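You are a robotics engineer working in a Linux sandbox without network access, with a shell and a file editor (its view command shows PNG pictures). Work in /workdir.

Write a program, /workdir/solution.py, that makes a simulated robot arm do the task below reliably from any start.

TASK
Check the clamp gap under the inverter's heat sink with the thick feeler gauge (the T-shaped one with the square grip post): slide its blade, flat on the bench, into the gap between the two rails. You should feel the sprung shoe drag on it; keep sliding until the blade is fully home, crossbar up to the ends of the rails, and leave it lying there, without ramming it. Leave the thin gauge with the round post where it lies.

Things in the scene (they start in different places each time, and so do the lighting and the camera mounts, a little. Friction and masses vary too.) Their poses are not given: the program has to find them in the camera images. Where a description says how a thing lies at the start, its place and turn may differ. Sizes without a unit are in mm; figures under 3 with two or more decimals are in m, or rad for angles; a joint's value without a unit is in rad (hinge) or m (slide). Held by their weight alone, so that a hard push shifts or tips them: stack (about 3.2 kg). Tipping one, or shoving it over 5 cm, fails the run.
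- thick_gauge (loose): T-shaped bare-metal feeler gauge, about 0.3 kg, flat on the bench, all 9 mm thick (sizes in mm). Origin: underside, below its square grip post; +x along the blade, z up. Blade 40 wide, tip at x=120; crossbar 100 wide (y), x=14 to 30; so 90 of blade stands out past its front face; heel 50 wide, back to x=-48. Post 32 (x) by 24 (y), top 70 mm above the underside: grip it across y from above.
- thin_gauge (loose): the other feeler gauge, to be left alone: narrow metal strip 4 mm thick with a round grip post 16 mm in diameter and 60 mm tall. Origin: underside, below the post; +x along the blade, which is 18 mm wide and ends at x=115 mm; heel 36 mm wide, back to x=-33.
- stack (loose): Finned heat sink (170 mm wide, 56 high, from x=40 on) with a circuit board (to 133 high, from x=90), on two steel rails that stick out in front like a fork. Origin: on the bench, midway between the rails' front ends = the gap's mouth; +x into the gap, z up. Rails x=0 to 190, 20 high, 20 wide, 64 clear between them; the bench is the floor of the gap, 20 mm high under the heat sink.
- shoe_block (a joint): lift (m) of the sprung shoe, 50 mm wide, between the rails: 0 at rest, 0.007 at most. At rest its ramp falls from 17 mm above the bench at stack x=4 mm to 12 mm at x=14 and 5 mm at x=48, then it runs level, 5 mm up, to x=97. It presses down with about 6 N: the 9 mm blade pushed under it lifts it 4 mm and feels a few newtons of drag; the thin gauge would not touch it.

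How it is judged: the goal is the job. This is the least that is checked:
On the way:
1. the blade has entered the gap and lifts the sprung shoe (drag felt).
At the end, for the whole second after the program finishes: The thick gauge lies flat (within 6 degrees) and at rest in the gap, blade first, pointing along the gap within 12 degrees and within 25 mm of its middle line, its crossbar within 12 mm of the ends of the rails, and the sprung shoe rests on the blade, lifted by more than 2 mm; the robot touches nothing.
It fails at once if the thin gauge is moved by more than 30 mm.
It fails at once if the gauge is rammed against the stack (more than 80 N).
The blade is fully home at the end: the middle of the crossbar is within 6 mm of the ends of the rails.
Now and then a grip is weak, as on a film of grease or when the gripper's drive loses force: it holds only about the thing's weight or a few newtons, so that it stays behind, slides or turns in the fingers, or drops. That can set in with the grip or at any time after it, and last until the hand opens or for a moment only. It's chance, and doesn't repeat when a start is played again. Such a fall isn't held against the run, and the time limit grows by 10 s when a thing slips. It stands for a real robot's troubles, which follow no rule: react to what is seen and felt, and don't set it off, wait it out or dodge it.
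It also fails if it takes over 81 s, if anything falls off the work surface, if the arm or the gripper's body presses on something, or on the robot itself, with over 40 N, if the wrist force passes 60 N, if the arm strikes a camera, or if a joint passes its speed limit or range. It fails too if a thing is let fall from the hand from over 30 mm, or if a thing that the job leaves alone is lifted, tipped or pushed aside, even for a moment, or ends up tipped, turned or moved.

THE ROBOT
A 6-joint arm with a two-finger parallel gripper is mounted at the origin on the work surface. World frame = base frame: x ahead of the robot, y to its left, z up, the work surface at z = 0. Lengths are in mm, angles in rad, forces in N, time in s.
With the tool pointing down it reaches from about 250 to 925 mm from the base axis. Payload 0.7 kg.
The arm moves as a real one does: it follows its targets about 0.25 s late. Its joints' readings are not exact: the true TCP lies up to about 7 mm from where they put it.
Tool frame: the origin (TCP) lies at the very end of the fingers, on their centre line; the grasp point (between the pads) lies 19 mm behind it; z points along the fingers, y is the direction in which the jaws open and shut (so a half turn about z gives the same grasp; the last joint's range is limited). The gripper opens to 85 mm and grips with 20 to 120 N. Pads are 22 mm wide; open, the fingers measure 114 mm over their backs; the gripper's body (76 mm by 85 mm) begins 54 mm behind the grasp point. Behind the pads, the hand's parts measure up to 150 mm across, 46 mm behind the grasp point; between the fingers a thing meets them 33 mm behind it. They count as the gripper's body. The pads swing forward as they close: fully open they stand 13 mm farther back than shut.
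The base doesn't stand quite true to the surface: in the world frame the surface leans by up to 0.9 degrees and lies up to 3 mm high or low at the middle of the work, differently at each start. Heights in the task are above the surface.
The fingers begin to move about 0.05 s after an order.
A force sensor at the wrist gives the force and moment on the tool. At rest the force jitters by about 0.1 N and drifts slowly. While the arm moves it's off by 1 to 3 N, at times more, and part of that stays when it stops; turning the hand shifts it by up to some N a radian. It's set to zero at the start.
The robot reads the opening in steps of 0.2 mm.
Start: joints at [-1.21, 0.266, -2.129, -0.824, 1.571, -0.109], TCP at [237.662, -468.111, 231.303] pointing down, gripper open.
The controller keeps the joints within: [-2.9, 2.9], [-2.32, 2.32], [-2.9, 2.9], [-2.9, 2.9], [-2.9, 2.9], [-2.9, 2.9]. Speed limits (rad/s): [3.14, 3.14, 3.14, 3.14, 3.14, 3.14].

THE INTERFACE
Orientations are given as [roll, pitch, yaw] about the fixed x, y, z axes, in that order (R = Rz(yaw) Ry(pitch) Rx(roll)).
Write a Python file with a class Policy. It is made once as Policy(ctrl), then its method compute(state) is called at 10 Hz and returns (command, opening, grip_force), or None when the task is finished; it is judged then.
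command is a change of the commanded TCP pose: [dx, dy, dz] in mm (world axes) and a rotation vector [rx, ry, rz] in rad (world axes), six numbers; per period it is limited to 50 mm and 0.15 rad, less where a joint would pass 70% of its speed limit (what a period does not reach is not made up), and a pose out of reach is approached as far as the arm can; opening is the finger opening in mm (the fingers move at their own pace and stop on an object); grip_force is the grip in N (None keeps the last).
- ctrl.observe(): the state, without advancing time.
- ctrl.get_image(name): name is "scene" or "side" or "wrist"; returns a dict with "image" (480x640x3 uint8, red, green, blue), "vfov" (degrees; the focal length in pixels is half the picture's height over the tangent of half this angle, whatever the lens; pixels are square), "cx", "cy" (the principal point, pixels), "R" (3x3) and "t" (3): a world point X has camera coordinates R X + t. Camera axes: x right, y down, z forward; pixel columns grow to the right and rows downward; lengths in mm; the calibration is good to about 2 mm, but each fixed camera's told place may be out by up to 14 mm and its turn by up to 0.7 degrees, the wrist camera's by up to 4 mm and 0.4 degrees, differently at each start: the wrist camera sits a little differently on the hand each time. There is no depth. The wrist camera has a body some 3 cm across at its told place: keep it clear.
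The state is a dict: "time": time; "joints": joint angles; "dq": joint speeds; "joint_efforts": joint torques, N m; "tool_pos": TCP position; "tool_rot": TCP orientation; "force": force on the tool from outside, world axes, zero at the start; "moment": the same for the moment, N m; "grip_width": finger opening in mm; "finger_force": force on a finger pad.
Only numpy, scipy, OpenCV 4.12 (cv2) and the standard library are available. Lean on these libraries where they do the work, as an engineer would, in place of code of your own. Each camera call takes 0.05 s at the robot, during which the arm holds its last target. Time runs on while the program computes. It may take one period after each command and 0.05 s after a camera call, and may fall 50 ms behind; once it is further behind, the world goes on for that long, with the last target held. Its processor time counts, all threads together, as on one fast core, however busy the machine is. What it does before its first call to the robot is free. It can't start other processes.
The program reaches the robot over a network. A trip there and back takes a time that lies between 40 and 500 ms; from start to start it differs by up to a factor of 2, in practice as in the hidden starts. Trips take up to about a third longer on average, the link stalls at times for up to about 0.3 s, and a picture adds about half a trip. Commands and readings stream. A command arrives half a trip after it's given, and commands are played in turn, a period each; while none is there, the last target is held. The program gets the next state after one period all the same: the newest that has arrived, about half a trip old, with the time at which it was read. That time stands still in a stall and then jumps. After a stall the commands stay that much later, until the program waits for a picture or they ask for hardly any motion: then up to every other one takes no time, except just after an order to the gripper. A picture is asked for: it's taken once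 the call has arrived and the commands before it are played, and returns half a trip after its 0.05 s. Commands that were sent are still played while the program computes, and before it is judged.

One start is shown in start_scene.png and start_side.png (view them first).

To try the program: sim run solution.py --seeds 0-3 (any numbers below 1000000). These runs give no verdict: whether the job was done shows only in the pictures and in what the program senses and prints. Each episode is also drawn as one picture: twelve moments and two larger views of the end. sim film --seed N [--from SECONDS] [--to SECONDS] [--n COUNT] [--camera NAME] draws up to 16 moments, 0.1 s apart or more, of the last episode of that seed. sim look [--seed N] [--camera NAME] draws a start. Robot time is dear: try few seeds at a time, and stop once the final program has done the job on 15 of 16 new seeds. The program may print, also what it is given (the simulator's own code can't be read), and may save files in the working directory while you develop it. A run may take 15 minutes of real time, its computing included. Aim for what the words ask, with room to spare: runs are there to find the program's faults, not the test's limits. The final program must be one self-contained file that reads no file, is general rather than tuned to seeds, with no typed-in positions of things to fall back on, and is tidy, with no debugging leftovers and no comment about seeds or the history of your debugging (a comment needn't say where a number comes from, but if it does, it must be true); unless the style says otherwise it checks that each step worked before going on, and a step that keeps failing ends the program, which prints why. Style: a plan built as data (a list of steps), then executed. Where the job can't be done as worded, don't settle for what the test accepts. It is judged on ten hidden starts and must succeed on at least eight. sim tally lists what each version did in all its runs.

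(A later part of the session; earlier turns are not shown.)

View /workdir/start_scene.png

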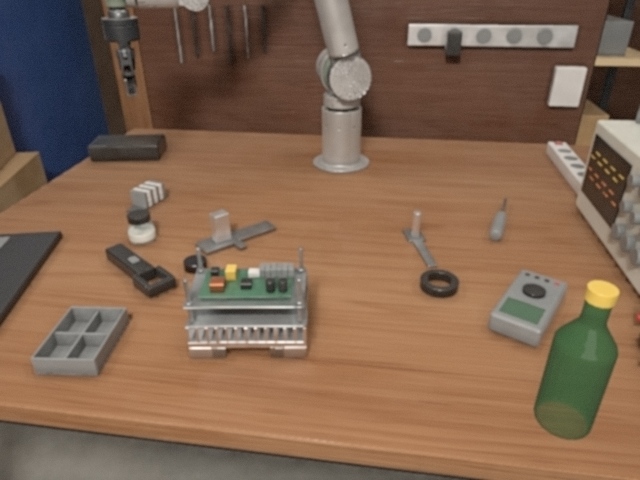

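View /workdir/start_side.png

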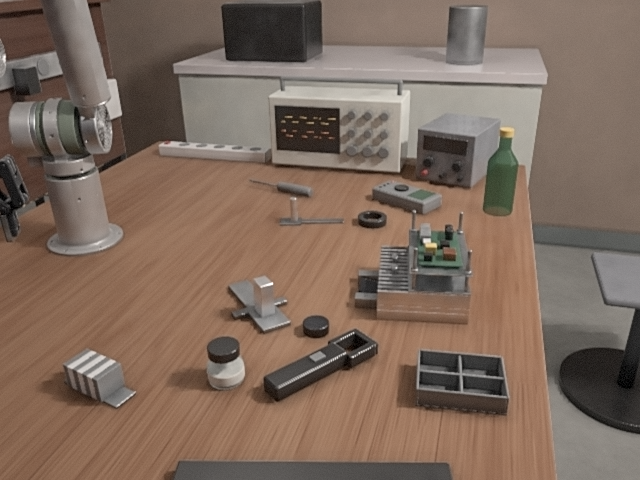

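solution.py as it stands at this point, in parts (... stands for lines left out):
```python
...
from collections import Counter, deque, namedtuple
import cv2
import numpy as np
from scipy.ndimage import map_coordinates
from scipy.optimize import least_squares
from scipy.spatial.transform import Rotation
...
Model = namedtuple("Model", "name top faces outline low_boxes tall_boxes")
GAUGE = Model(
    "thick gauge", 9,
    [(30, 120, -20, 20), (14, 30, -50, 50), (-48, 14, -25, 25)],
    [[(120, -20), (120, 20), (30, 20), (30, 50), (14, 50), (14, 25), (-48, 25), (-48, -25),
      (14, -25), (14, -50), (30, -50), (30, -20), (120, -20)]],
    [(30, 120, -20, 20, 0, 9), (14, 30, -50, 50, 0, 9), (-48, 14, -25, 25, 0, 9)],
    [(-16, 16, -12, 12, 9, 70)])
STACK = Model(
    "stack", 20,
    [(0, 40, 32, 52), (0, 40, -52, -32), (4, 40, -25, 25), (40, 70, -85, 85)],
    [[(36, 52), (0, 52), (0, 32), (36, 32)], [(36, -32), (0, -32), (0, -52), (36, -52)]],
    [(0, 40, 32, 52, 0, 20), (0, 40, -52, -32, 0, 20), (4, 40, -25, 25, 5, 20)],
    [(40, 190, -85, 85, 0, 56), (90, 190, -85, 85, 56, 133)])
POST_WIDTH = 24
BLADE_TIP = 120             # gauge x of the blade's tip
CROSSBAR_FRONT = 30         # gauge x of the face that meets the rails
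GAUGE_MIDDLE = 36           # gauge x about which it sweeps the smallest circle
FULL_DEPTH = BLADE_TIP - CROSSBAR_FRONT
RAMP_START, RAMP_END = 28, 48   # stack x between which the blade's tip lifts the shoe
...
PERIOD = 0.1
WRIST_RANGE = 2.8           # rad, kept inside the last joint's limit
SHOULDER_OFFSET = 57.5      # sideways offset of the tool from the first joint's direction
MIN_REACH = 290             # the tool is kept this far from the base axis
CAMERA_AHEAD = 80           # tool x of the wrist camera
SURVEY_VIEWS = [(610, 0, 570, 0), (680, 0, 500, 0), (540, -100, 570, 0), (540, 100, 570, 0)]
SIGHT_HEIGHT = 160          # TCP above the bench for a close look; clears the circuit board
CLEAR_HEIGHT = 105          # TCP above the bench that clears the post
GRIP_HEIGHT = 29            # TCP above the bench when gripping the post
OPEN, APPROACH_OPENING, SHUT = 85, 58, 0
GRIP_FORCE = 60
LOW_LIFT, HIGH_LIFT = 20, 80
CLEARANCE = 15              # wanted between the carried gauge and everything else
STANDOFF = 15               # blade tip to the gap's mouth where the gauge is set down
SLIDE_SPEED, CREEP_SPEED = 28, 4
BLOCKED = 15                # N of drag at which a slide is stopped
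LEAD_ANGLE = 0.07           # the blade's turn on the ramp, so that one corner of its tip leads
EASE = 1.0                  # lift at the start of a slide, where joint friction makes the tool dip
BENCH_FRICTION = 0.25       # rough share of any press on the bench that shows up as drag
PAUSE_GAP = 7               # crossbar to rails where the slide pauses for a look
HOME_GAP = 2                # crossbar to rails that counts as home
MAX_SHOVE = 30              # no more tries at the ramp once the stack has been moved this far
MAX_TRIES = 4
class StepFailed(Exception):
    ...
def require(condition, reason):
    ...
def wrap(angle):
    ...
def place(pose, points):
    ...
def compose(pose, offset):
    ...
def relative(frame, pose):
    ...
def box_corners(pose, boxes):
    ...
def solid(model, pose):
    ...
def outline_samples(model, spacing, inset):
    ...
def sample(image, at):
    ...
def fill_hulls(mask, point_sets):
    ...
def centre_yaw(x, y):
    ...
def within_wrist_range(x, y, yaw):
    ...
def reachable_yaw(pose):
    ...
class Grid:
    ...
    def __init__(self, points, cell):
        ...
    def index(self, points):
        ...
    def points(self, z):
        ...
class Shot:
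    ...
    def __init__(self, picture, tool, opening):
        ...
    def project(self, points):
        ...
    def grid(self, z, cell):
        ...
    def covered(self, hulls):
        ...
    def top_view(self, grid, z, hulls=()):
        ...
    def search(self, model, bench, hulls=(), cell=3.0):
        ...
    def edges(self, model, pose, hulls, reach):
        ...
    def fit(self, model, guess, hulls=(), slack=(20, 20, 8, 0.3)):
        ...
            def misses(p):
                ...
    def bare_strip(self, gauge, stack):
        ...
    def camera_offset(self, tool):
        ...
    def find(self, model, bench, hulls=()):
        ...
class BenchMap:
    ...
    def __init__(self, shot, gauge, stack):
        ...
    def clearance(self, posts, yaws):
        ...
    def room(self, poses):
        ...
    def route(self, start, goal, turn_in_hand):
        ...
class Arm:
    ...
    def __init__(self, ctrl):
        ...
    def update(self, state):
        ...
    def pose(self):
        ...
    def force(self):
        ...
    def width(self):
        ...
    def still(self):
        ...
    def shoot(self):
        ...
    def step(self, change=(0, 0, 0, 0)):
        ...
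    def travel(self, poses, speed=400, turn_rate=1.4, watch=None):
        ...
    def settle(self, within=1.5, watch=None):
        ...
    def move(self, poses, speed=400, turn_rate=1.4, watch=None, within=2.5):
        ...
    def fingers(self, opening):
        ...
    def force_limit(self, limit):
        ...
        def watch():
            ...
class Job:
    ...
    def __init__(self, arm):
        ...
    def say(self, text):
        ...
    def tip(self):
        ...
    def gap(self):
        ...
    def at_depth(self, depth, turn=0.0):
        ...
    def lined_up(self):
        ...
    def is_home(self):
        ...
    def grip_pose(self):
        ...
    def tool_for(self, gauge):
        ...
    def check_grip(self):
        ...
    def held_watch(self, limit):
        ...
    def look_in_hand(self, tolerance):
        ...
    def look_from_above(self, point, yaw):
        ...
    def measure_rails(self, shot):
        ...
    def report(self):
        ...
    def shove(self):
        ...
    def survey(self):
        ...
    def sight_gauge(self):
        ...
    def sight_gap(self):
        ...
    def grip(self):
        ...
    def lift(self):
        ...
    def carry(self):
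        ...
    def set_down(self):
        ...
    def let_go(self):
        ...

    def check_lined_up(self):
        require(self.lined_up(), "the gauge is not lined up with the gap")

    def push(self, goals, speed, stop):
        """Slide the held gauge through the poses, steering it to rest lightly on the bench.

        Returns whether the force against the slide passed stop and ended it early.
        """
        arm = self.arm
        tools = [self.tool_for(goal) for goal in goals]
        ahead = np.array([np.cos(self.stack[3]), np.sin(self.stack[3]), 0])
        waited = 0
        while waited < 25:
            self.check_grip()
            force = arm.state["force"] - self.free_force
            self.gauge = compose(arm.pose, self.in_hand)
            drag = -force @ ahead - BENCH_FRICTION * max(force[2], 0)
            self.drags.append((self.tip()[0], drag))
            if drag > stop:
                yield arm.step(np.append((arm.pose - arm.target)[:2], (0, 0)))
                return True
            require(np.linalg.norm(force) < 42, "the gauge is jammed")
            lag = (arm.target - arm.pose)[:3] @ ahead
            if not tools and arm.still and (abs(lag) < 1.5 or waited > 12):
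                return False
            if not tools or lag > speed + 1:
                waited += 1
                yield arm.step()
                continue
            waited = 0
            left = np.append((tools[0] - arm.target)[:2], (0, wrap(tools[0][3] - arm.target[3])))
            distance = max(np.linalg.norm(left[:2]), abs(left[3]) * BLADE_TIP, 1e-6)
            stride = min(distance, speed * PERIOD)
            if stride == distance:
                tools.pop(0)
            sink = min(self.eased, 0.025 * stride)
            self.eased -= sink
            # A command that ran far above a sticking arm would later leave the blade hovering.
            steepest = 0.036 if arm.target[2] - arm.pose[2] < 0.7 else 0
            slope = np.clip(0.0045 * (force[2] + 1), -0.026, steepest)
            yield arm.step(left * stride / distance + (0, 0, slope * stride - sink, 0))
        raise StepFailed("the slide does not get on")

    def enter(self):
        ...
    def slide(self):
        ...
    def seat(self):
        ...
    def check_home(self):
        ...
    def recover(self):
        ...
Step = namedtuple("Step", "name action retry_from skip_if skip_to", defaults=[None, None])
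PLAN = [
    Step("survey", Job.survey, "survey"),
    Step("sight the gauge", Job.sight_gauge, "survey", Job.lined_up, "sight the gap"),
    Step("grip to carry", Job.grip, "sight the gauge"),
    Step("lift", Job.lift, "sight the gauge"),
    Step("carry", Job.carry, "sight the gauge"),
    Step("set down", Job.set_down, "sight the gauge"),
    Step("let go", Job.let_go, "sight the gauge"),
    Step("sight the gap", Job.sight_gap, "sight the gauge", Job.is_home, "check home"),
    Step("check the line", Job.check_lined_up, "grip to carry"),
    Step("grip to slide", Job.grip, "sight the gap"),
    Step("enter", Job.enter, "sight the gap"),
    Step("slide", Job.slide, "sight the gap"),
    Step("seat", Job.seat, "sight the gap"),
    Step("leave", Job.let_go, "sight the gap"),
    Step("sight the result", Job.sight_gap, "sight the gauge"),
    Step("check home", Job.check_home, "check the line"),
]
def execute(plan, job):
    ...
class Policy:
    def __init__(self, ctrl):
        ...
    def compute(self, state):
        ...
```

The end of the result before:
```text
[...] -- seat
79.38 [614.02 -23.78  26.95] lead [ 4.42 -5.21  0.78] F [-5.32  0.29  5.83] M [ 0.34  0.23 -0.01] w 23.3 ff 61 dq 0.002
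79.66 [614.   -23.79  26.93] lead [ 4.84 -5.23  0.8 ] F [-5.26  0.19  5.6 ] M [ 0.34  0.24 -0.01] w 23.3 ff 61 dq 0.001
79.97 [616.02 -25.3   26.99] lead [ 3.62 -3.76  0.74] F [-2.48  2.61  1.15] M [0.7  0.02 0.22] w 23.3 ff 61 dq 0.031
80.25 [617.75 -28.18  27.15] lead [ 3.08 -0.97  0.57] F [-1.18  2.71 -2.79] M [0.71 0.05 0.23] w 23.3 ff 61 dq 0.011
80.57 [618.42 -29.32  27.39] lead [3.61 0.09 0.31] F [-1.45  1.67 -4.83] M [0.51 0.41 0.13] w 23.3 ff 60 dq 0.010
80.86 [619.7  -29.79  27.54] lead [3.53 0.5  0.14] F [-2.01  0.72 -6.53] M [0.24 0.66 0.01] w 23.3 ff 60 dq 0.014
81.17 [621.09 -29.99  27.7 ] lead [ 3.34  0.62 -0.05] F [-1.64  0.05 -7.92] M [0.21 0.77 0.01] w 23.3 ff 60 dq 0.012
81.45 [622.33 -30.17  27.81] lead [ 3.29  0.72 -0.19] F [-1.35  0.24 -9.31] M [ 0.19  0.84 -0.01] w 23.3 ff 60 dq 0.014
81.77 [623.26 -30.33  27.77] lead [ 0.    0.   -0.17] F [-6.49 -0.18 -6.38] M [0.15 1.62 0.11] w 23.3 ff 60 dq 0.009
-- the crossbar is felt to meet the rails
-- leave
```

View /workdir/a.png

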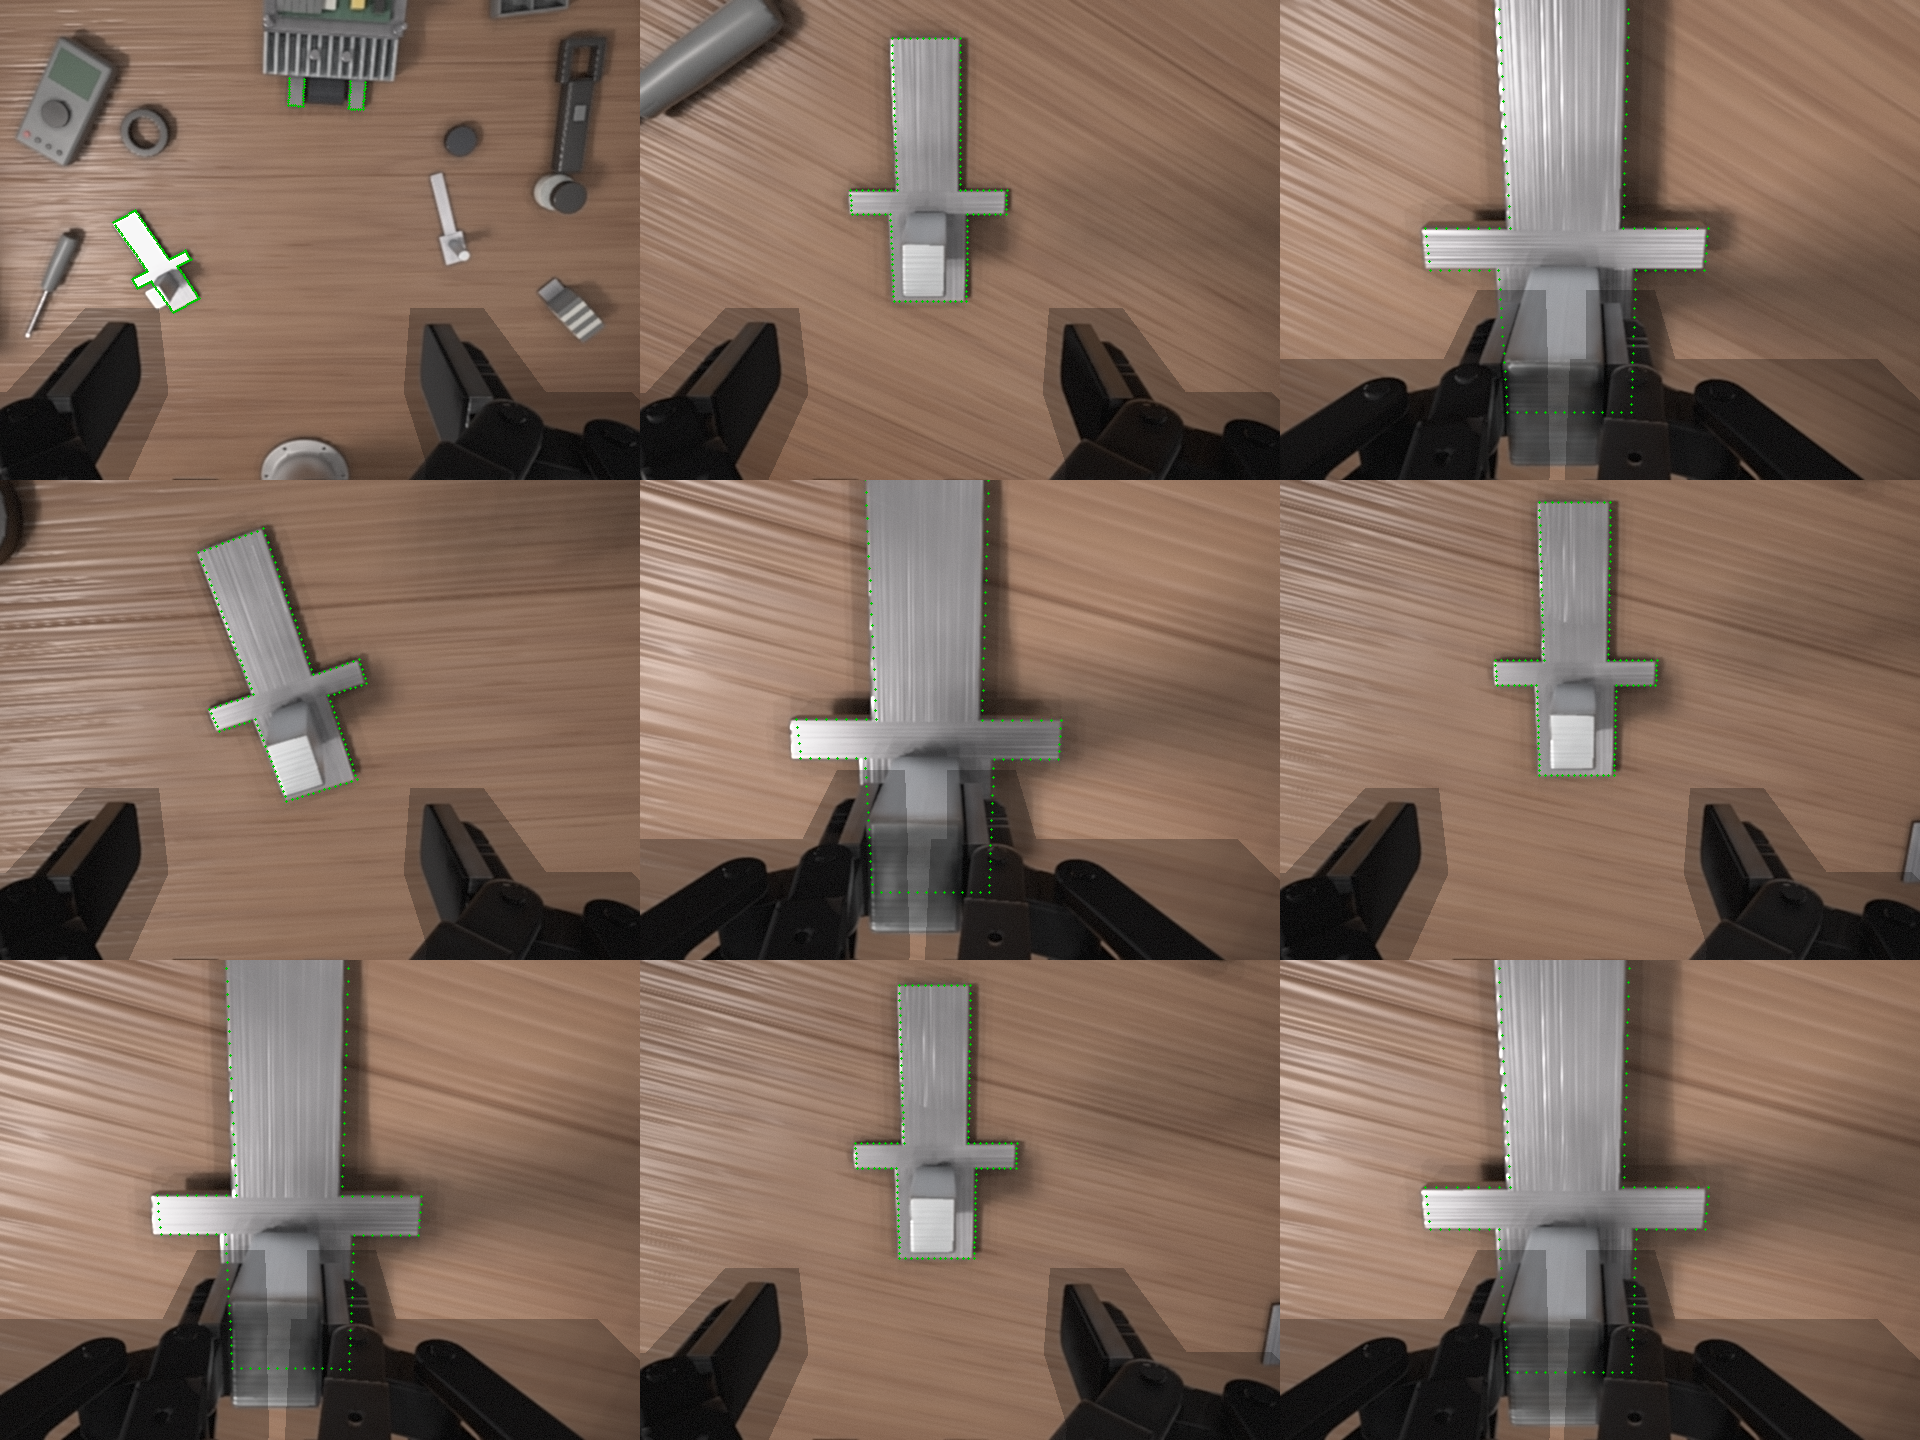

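```bash
cd /workdir; python3 - <<'E'
s=open('solution.py').read()
def rep(a,b):
    global s
    assert s.count(a)==1,a
    s=s.replace(a,b)
rep('''            self.drags.append((self.tip()[0], drag))
            if drag > stop:''','''            depth = self.tip()[0]
            self.drags.append((depth, drag))
            if drag > (BUMPED if -3 < depth < RAMP_START - 10 else stop):''')
rep("LEAD_ANGLE = 0.07 ","BUMPED = 4.5                # the same at the mouth, where the blade should touch nothing\nLEAD_ANGLE = 0.07 ")
rep("lag > speed + 1","lag > speed + 3")
rep("Returns whether the force against the slide passed stop and ended it early.","Returns whether too much drag (more than stop, once past the mouth) ended it early.")
open('solution.py','w').write(s)
E
python3 -m pyflakes solution.py 2>/dev/null; sim run solution.py --seeds 100-107 > f1.txt; grep -E 'seed|peaks|failed|caught|giving|clear way|another|felt|stroke|done' f1.txt | grep -v drawn; grep -B1 'check home$' f1.txt | grep crossbar; grep drawn f1.txt
```

```text
seed 100: ran (42.81 s, 0.25 s of it while the program computed)
  peaks (forces smoothed over 0.04 s; joint_speed as a share of its limit): {'wrist_N': 15.44, 'joint_speed': 0.33}
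     37.6 s  the crossbar is felt to meet the rails
     41.2 s  the shoe was felt: drag 0.2 N before it, 3.2 N on its ramp
     41.2 s  done
seed 101: ran (40.92 s, 0.53 s of it while the program computed)
  peaks (forces smoothed over 0.04 s; joint_speed as a share of its limit): {'wrist_N': 19.07, 'joint_speed': 0.33}
      3.2 s  trying another view: only 51% of the thick gauge's outline fits the picture
     13.2 s  no clear way along the bench: carrying the gauge over the clutter
     36.6 s  the crossbar is felt to meet the rails
     39.4 s  the shoe was felt: drag 0.3 N before it, 4.4 N on its ramp
     39.4 s  done
seed 102: stopped at 20.53 s: the force at the wrist passed 60 N (20.53 s, 0.38 s of it while the program computed)
  peaks (forces smoothed over 0.04 s; joint_speed as a share of its limit): {'wrist_N': 60.45, 'joint_speed': 0.43}
     12.2 s  no clear way along the bench: carrying the gauge over the clutter
     20.3 s  'carry' failed: unexpected force of 30 N
seed 103: ran (48.38 s, 0.51 s of it while the program computed)
  peaks (forces smoothed over 0.04 s; joint_speed as a share of its limit): {'wrist_N': 30.16, 'joint_speed': 0.34}
     13.1 s  no clear way along the bench: carrying the gauge over the clutter
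     43.3 s  the crossbar is felt to meet the rails
     46.8 s  the shoe was felt: drag 0.0 N before it, 5.6 N on its ramp
     46.8 s  done
seed 104: ran (38.41 s, 0.41 s of it while the program computed)
  peaks (forces smoothed over 0.04 s; joint_speed as a share of its limit): {'wrist_N': 15.78, 'joint_speed': 0.37}
     34.0 s  the crossbar is felt to meet the rails
     36.9 s  the shoe was felt: drag 0.4 N before it, 4.5 N on its ramp
     36.9 s  done
seed 105: ran (40.43 s, 0.52 s of it while the program computed)
  peaks (forces smoothed over 0.04 s; joint_speed as a share of its limit): {'wrist_N': 23.68, 'joint_speed': 0.39}
     35.7 s  the crossbar is felt to meet the rails
     38.9 s  the shoe was felt: drag 0.6 N before it, 5.9 N on its ramp
     38.9 s  done
seed 106: ran (55.06 s, 0.58 s of it while the program computed)
  peaks (forces smoothed over 0.04 s; joint_speed as a share of its limit): {'wrist_N': 17.83, 'joint_speed': 0.42}
     11.6 s  'lift' failed: the gauge has moved 21 mm in the fingers
     40.6 s  'slide' failed: only 68% of the thick gauge's outline fits the picture
     50.6 s  end of the stroke
     53.6 s  the shoe was felt: drag 0.1 N before it, 5.0 N on its ramp
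     53.6 s  done
seed 107: ran (42.15 s, 0.39 s of it while the program computed)
  peaks (forces smoothed over 0.04 s; joint_speed as a share of its limit): {'wrist_N': 24.45, 'joint_speed': 0.39}
     11.8 s  no clear way along the bench: carrying the gauge over the clutter
     37.5 s  the crossbar is felt to meet the rails
     40.6 s  the shoe was felt: drag 0.4 N before it, 4.6 N on its ramp
     40.6 s  done
     41.2 s  crossbar -0.0 mm from the rails, tip -0.4 mm off the middle, turned +0.1 degrees; stack moved 2 mm
     39.4 s  crossbar -0.0 mm from the rails, tip -0.2 mm off the middle, turned -0.1 degrees; stack moved 1 mm
     46.8 s  crossbar 0.0 mm from the rails, tip +0.3 mm off the middle, turned +0.3 degrees; stack moved 1 mm
     36.9 s  crossbar -0.0 mm from the rails, tip +0.0 mm off the middle, turned +0.1 degrees; stack moved 1 mm
     38.9 s  crossbar 0.0 mm from the rails, tip +0.0 mm off the middle, turned -0.1 degrees; stack moved 2 mm
     53.6 s  crossbar -0.0 mm from the rails, tip +0.7 mm off the middle, turned +0.5 degrees; stack moved 0 mm
     40.6 s  crossbar -0.0 mm from the rails, tip +0.5 mm off the middle, turned +0.0 degrees; stack moved 1 mm
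seed 100 drawn, picture: /workdir/pics/film_33_100.png
seed 101 drawn, picture: /workdir/pics/film_33_101.png
seed 102 drawn, picture: /workdir/pics/film_33_102.png
seed 103 drawn, picture: /workdir/pics/film_33_103.png
seed 104 drawn, picture: /workdir/pics/film_33_104.png
seed 105 drawn, picture: /workdir/pics/film_33_105.png
seed 106 drawn, picture: /workdir/pics/film_33_106.png
seed 107 drawn, picture: /workdir/pics/film_33_107.png
```

```bash
cd /workdir; sim film --seed 102 --from 11 --to 20.5 --n 12 --camera side; sim film --seed 102 --from 11 --to 20.5 --n 12 --camera wrist; grep -A14 'seed 102: ' f1.txt; grep -A32 'seed 106: ' f1.txt
```

View /workdir/pics/film_33_102.png

```text
picture: /workdir/pics/part_1_102.png
picture: /workdir/pics/part_2_102.png
seed 102: stopped at 20.53 s: the force at the wrist passed 60 N (20.53 s, 0.38 s of it while the program computed)
  peaks (forces smoothed over 0.04 s; joint_speed as a share of its limit): {'wrist_N': 60.45, 'joint_speed': 0.43}
  printed:
      0.0 s  survey
      3.2 s  sight the gauge
      7.4 s  grip to carry
     10.5 s  lift
     12.2 s  carry
     12.2 s  no clear way along the bench: carrying the gauge over the clutter
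     20.3 s  'carry' failed: unexpected force of 30 N
seed 103: ran (48.38 s, 0.51 s of it while the program computed)
  peaks (forces smoothed over 0.04 s; joint_speed as a share of its limit): {'wrist_N': 30.16, 'joint_speed': 0.34}
  printed:
      0.0 s  survey
      3.6 s  sight the gauge
seed 106: ran (55.06 s, 0.58 s of it while the program computed)
  peaks (forces smoothed over 0.04 s; joint_speed as a share of its limit): {'wrist_N': 17.83, 'joint_speed': 0.42}
  printed:
      0.0 s  survey
      3.4 s  sight the gauge
      6.5 s  grip to carry
      9.8 s  lift
     11.6 s  'lift' failed: the gauge has moved 21 mm in the fingers
     12.8 s  sight the gauge
     14.6 s  grip to carry
     17.7 s  lift
     19.6 s  carry
     24.9 s  set down
     27.4 s  let go
     28.7 s  sight the gap
     30.6 s  crossbar 103.9 mm from the rails, tip +0.1 mm off the middle, turned +0.5 degrees; stack moved 0 mm
     30.6 s  check the line
     30.6 s  grip to slide
     33.8 s  enter
     38.4 s  crossbar 34.5 mm from the rails, tip -0.3 mm off the middle, turned +3.9 degrees; stack moved 0 mm
     38.4 s  slide
     40.6 s  'slide' failed: only 68% of the thick gauge's outline fits the picture
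     41.9 s  sight the gap
     43.6 s  crossbar 6.0 mm from the rails, tip -0.1 mm off the middle, turned -0.0 degrees; stack moved 0 mm
     43.6 s  check the line
     43.6 s  grip to slide
     46.6 s  enter
     47.1 s  slide
     47.1 s  seat
     50.6 s  end of the stroke
     50.6 s  leave
     51.8 s  sight the result
     53.6 s  crossbar -0.0 mm from the rails, tip +0.7 mm off the middle, turned +0.5 degrees; stack moved 0 mm
```

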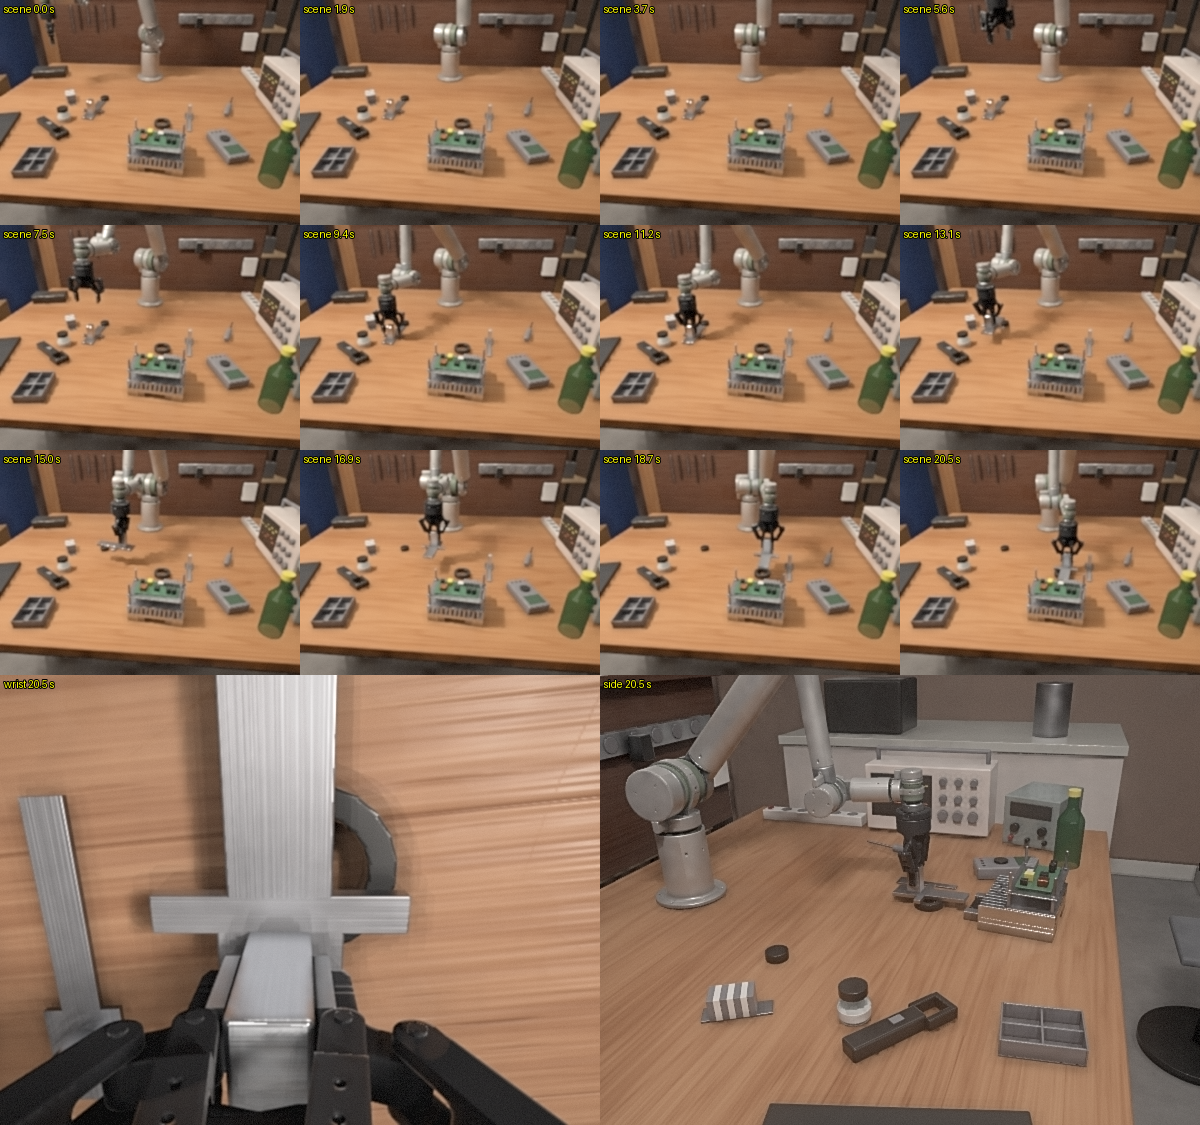

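```bash
cd /workdir; cat > cut.py <<'E'

PLAN=PLAN[:2]
E
cat solution.py cut.py tail.py > dev.py; for s in 101 102 103 107; do sim run dev.py --seeds $s | grep -E 'pkl|fit|another'; done | tee cut.txt;  cat solution.py tail.py > dev.py; sim run dev.py --seeds 106 | tee o106.txt | grep -E 'pkl|failed|done|peaks'
cat > mp.py <<'E'
import pickle,sys
from solution import *
rows=[]
for f in sys.argv[1:]:
    L=pickle.load(open(f,'rb')); F={(n,m):p for n,m,g,p,h in L['fits']}
    n=min(n for (n,m),p in F.items() if m=='thick gauge' and p is not None)
    s=Shot(*L['pics'][n]); st=F[n,'stack']; M=BenchMap(s,F[n,'thick gauge'],st); g=F[n+1,'thick gauge']
    goal=compose(st,(-135,0,0,0)); g=g.copy(); g[3]=reachable_yaw(g); goal[3]=reachable_yaw(goal)
    r,clear=M.route(g,goal,0); print(f,clear,M.clearance(r[:,0]+1j*r[:,1],r[:,3]).round())
    I=cv2.cvtColor(np.uint8(np.clip(M.distance*8,0,255)),cv2.COLOR_GRAY2BGR)
    for p in r[[0,15,23,31,47]]: cv2.polylines(I,[np.int32((place(p,outline_samples(GAUGE,50,0)[0])[:,:2]-M.grid.origin)/3)],True,(0,0,255))
    rows.append(np.hstack([L['pics'][0][0]['image'][...,::-1],cv2.cvtColor(np.uint8(Shot(*L['pics'][0]).grey*255),cv2.COLOR_GRAY2BGR),cv2.resize(I.transpose(1,0,2)[::-1,::-1],(640,480))]))
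cv2.imwrite('a.png',np.vstack(rows))
E
python3 mp.py $(grep pkl cut.txt)
```

View /workdir/a.png

```text
            fit 0 stack [ 626.68 -113.71   -5.02] 3.51 d [-0.07 -1.88 -5.02  3.51]
      3.2 s  trying another view: only 51% of the thick gauge's outline fits the picture
            fit 1 stack [ 627.2  -113.99   -2.04] 3.44 d [ 0.96 -3.11 -2.04  3.44]
            fit 1 thick gauge [ 464.32 -305.33    7.15] -17.22 d [3.54 5.54 7.15 0.78]
            fit 2 thick gauge [ 459.2  -304.79   -5.07] -16.86 d [ -1.43  -0.53 -12.22   1.14]
    d/r_2094544.pkl
            fit 0 stack [645.85 104.1  -12.01] -4.75 d [  1.07   0.5  -12.01   1.25]
            fit 0 thick gauge [ 490.95 -222.17  -10.35] 174.45 d [  4.61   1.76 -10.35   0.45]
            fit 1 thick gauge [ 488.38 -217.65  -13.25] 174.35 d [-1.71  0.79 -2.9   0.35]
    d/r_2095914.pkl
            fit 0 stack [526.59  10.52  -6.85] -5.21 d [ 1.69 -0.79 -6.85  0.79]
            fit 0 thick gauge [ 359.95 -310.16   -6.12] -19.82 d [-3.83 -1.26 -6.12 -1.82]
            fit 1 thick gauge [ 360.83 -304.     -9.56] -19.84 d [ 0.06  1.39 -3.44 -1.84]
    d/r_2097046.pkl
            fit 0 stack [602.89  38.77  -6.63] -7.64 d [-0.03 -0.24 -6.63 -1.64]
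            fit 0 thick gauge [ 357.3  -248.81    4.92] 44.1 d [ 2.31 -0.98  4.92  2.1 ]
            fit 1 thick gauge [ 350.11 -249.2    -4.45] 44.03 d [-2.59 -0.78 -9.37  2.03]
    d/r_2098065.pkl
  peaks (forces smoothed over 0.04 s; joint_speed as a share of its limit): {'wrist_N': 19.47, 'joint_speed': 0.42}
     37.6 s  done
    d/r_2102575.pkl
d/r_2094544.pkl False [ 3.  4.  0.  0.  0.  0.  0.  0.  0.  0.  3.  3.  7. 10. 14. 18. 18. 18.
 18. 18. 18. 19. 19. 19. 19. 20. 20. 21. 22. 21. 21. 20. 20. 19. 17. 16.
 14.  9.  7.  6.  7.  8.  6.  6.  4.  4.  2.  5.]
d/r_2095914.pkl False [ 13.  13.  12.  12.  13.  14.  17.  22.  27.  31.  35.  39.  44.  49.
  53.  58.  58.  55.  48.  48.  49.  47.  55.  69.  85.  93.  87.  83.
  81.  79.  75.  61.  61.  77.  92. 107.  96.  81.  65.  50.  36.  22.
   8.   2.   0.   0.   0.   0.]
d/r_2097046.pkl False [ 4.  2.  0.  0.  0.  3.  5.  7.  6.  7.  9. 12. 14. 15. 16. 17. 17. 18.
 18. 19. 19. 19. 18. 18. 18. 17. 17. 17. 17. 17. 17. 16. 16. 14. 12. 11.
 11. 10. 10. 18. 37. 43. 31. 12.  9. 11. 13. 18.]
d/r_2098065.pkl False [ 1.  5.  7.  8.  9. 11. 12. 13. 14. 16. 20. 25. 30. 36. 43. 48. 48. 45.
 42. 39. 37. 35. 35. 34. 35. 36. 37. 38. 38. 37. 36. 35. 35. 39. 46. 57.
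 69. 76. 65. 51. 38. 27. 21. 19. 18. 17. 17. 17.]
```

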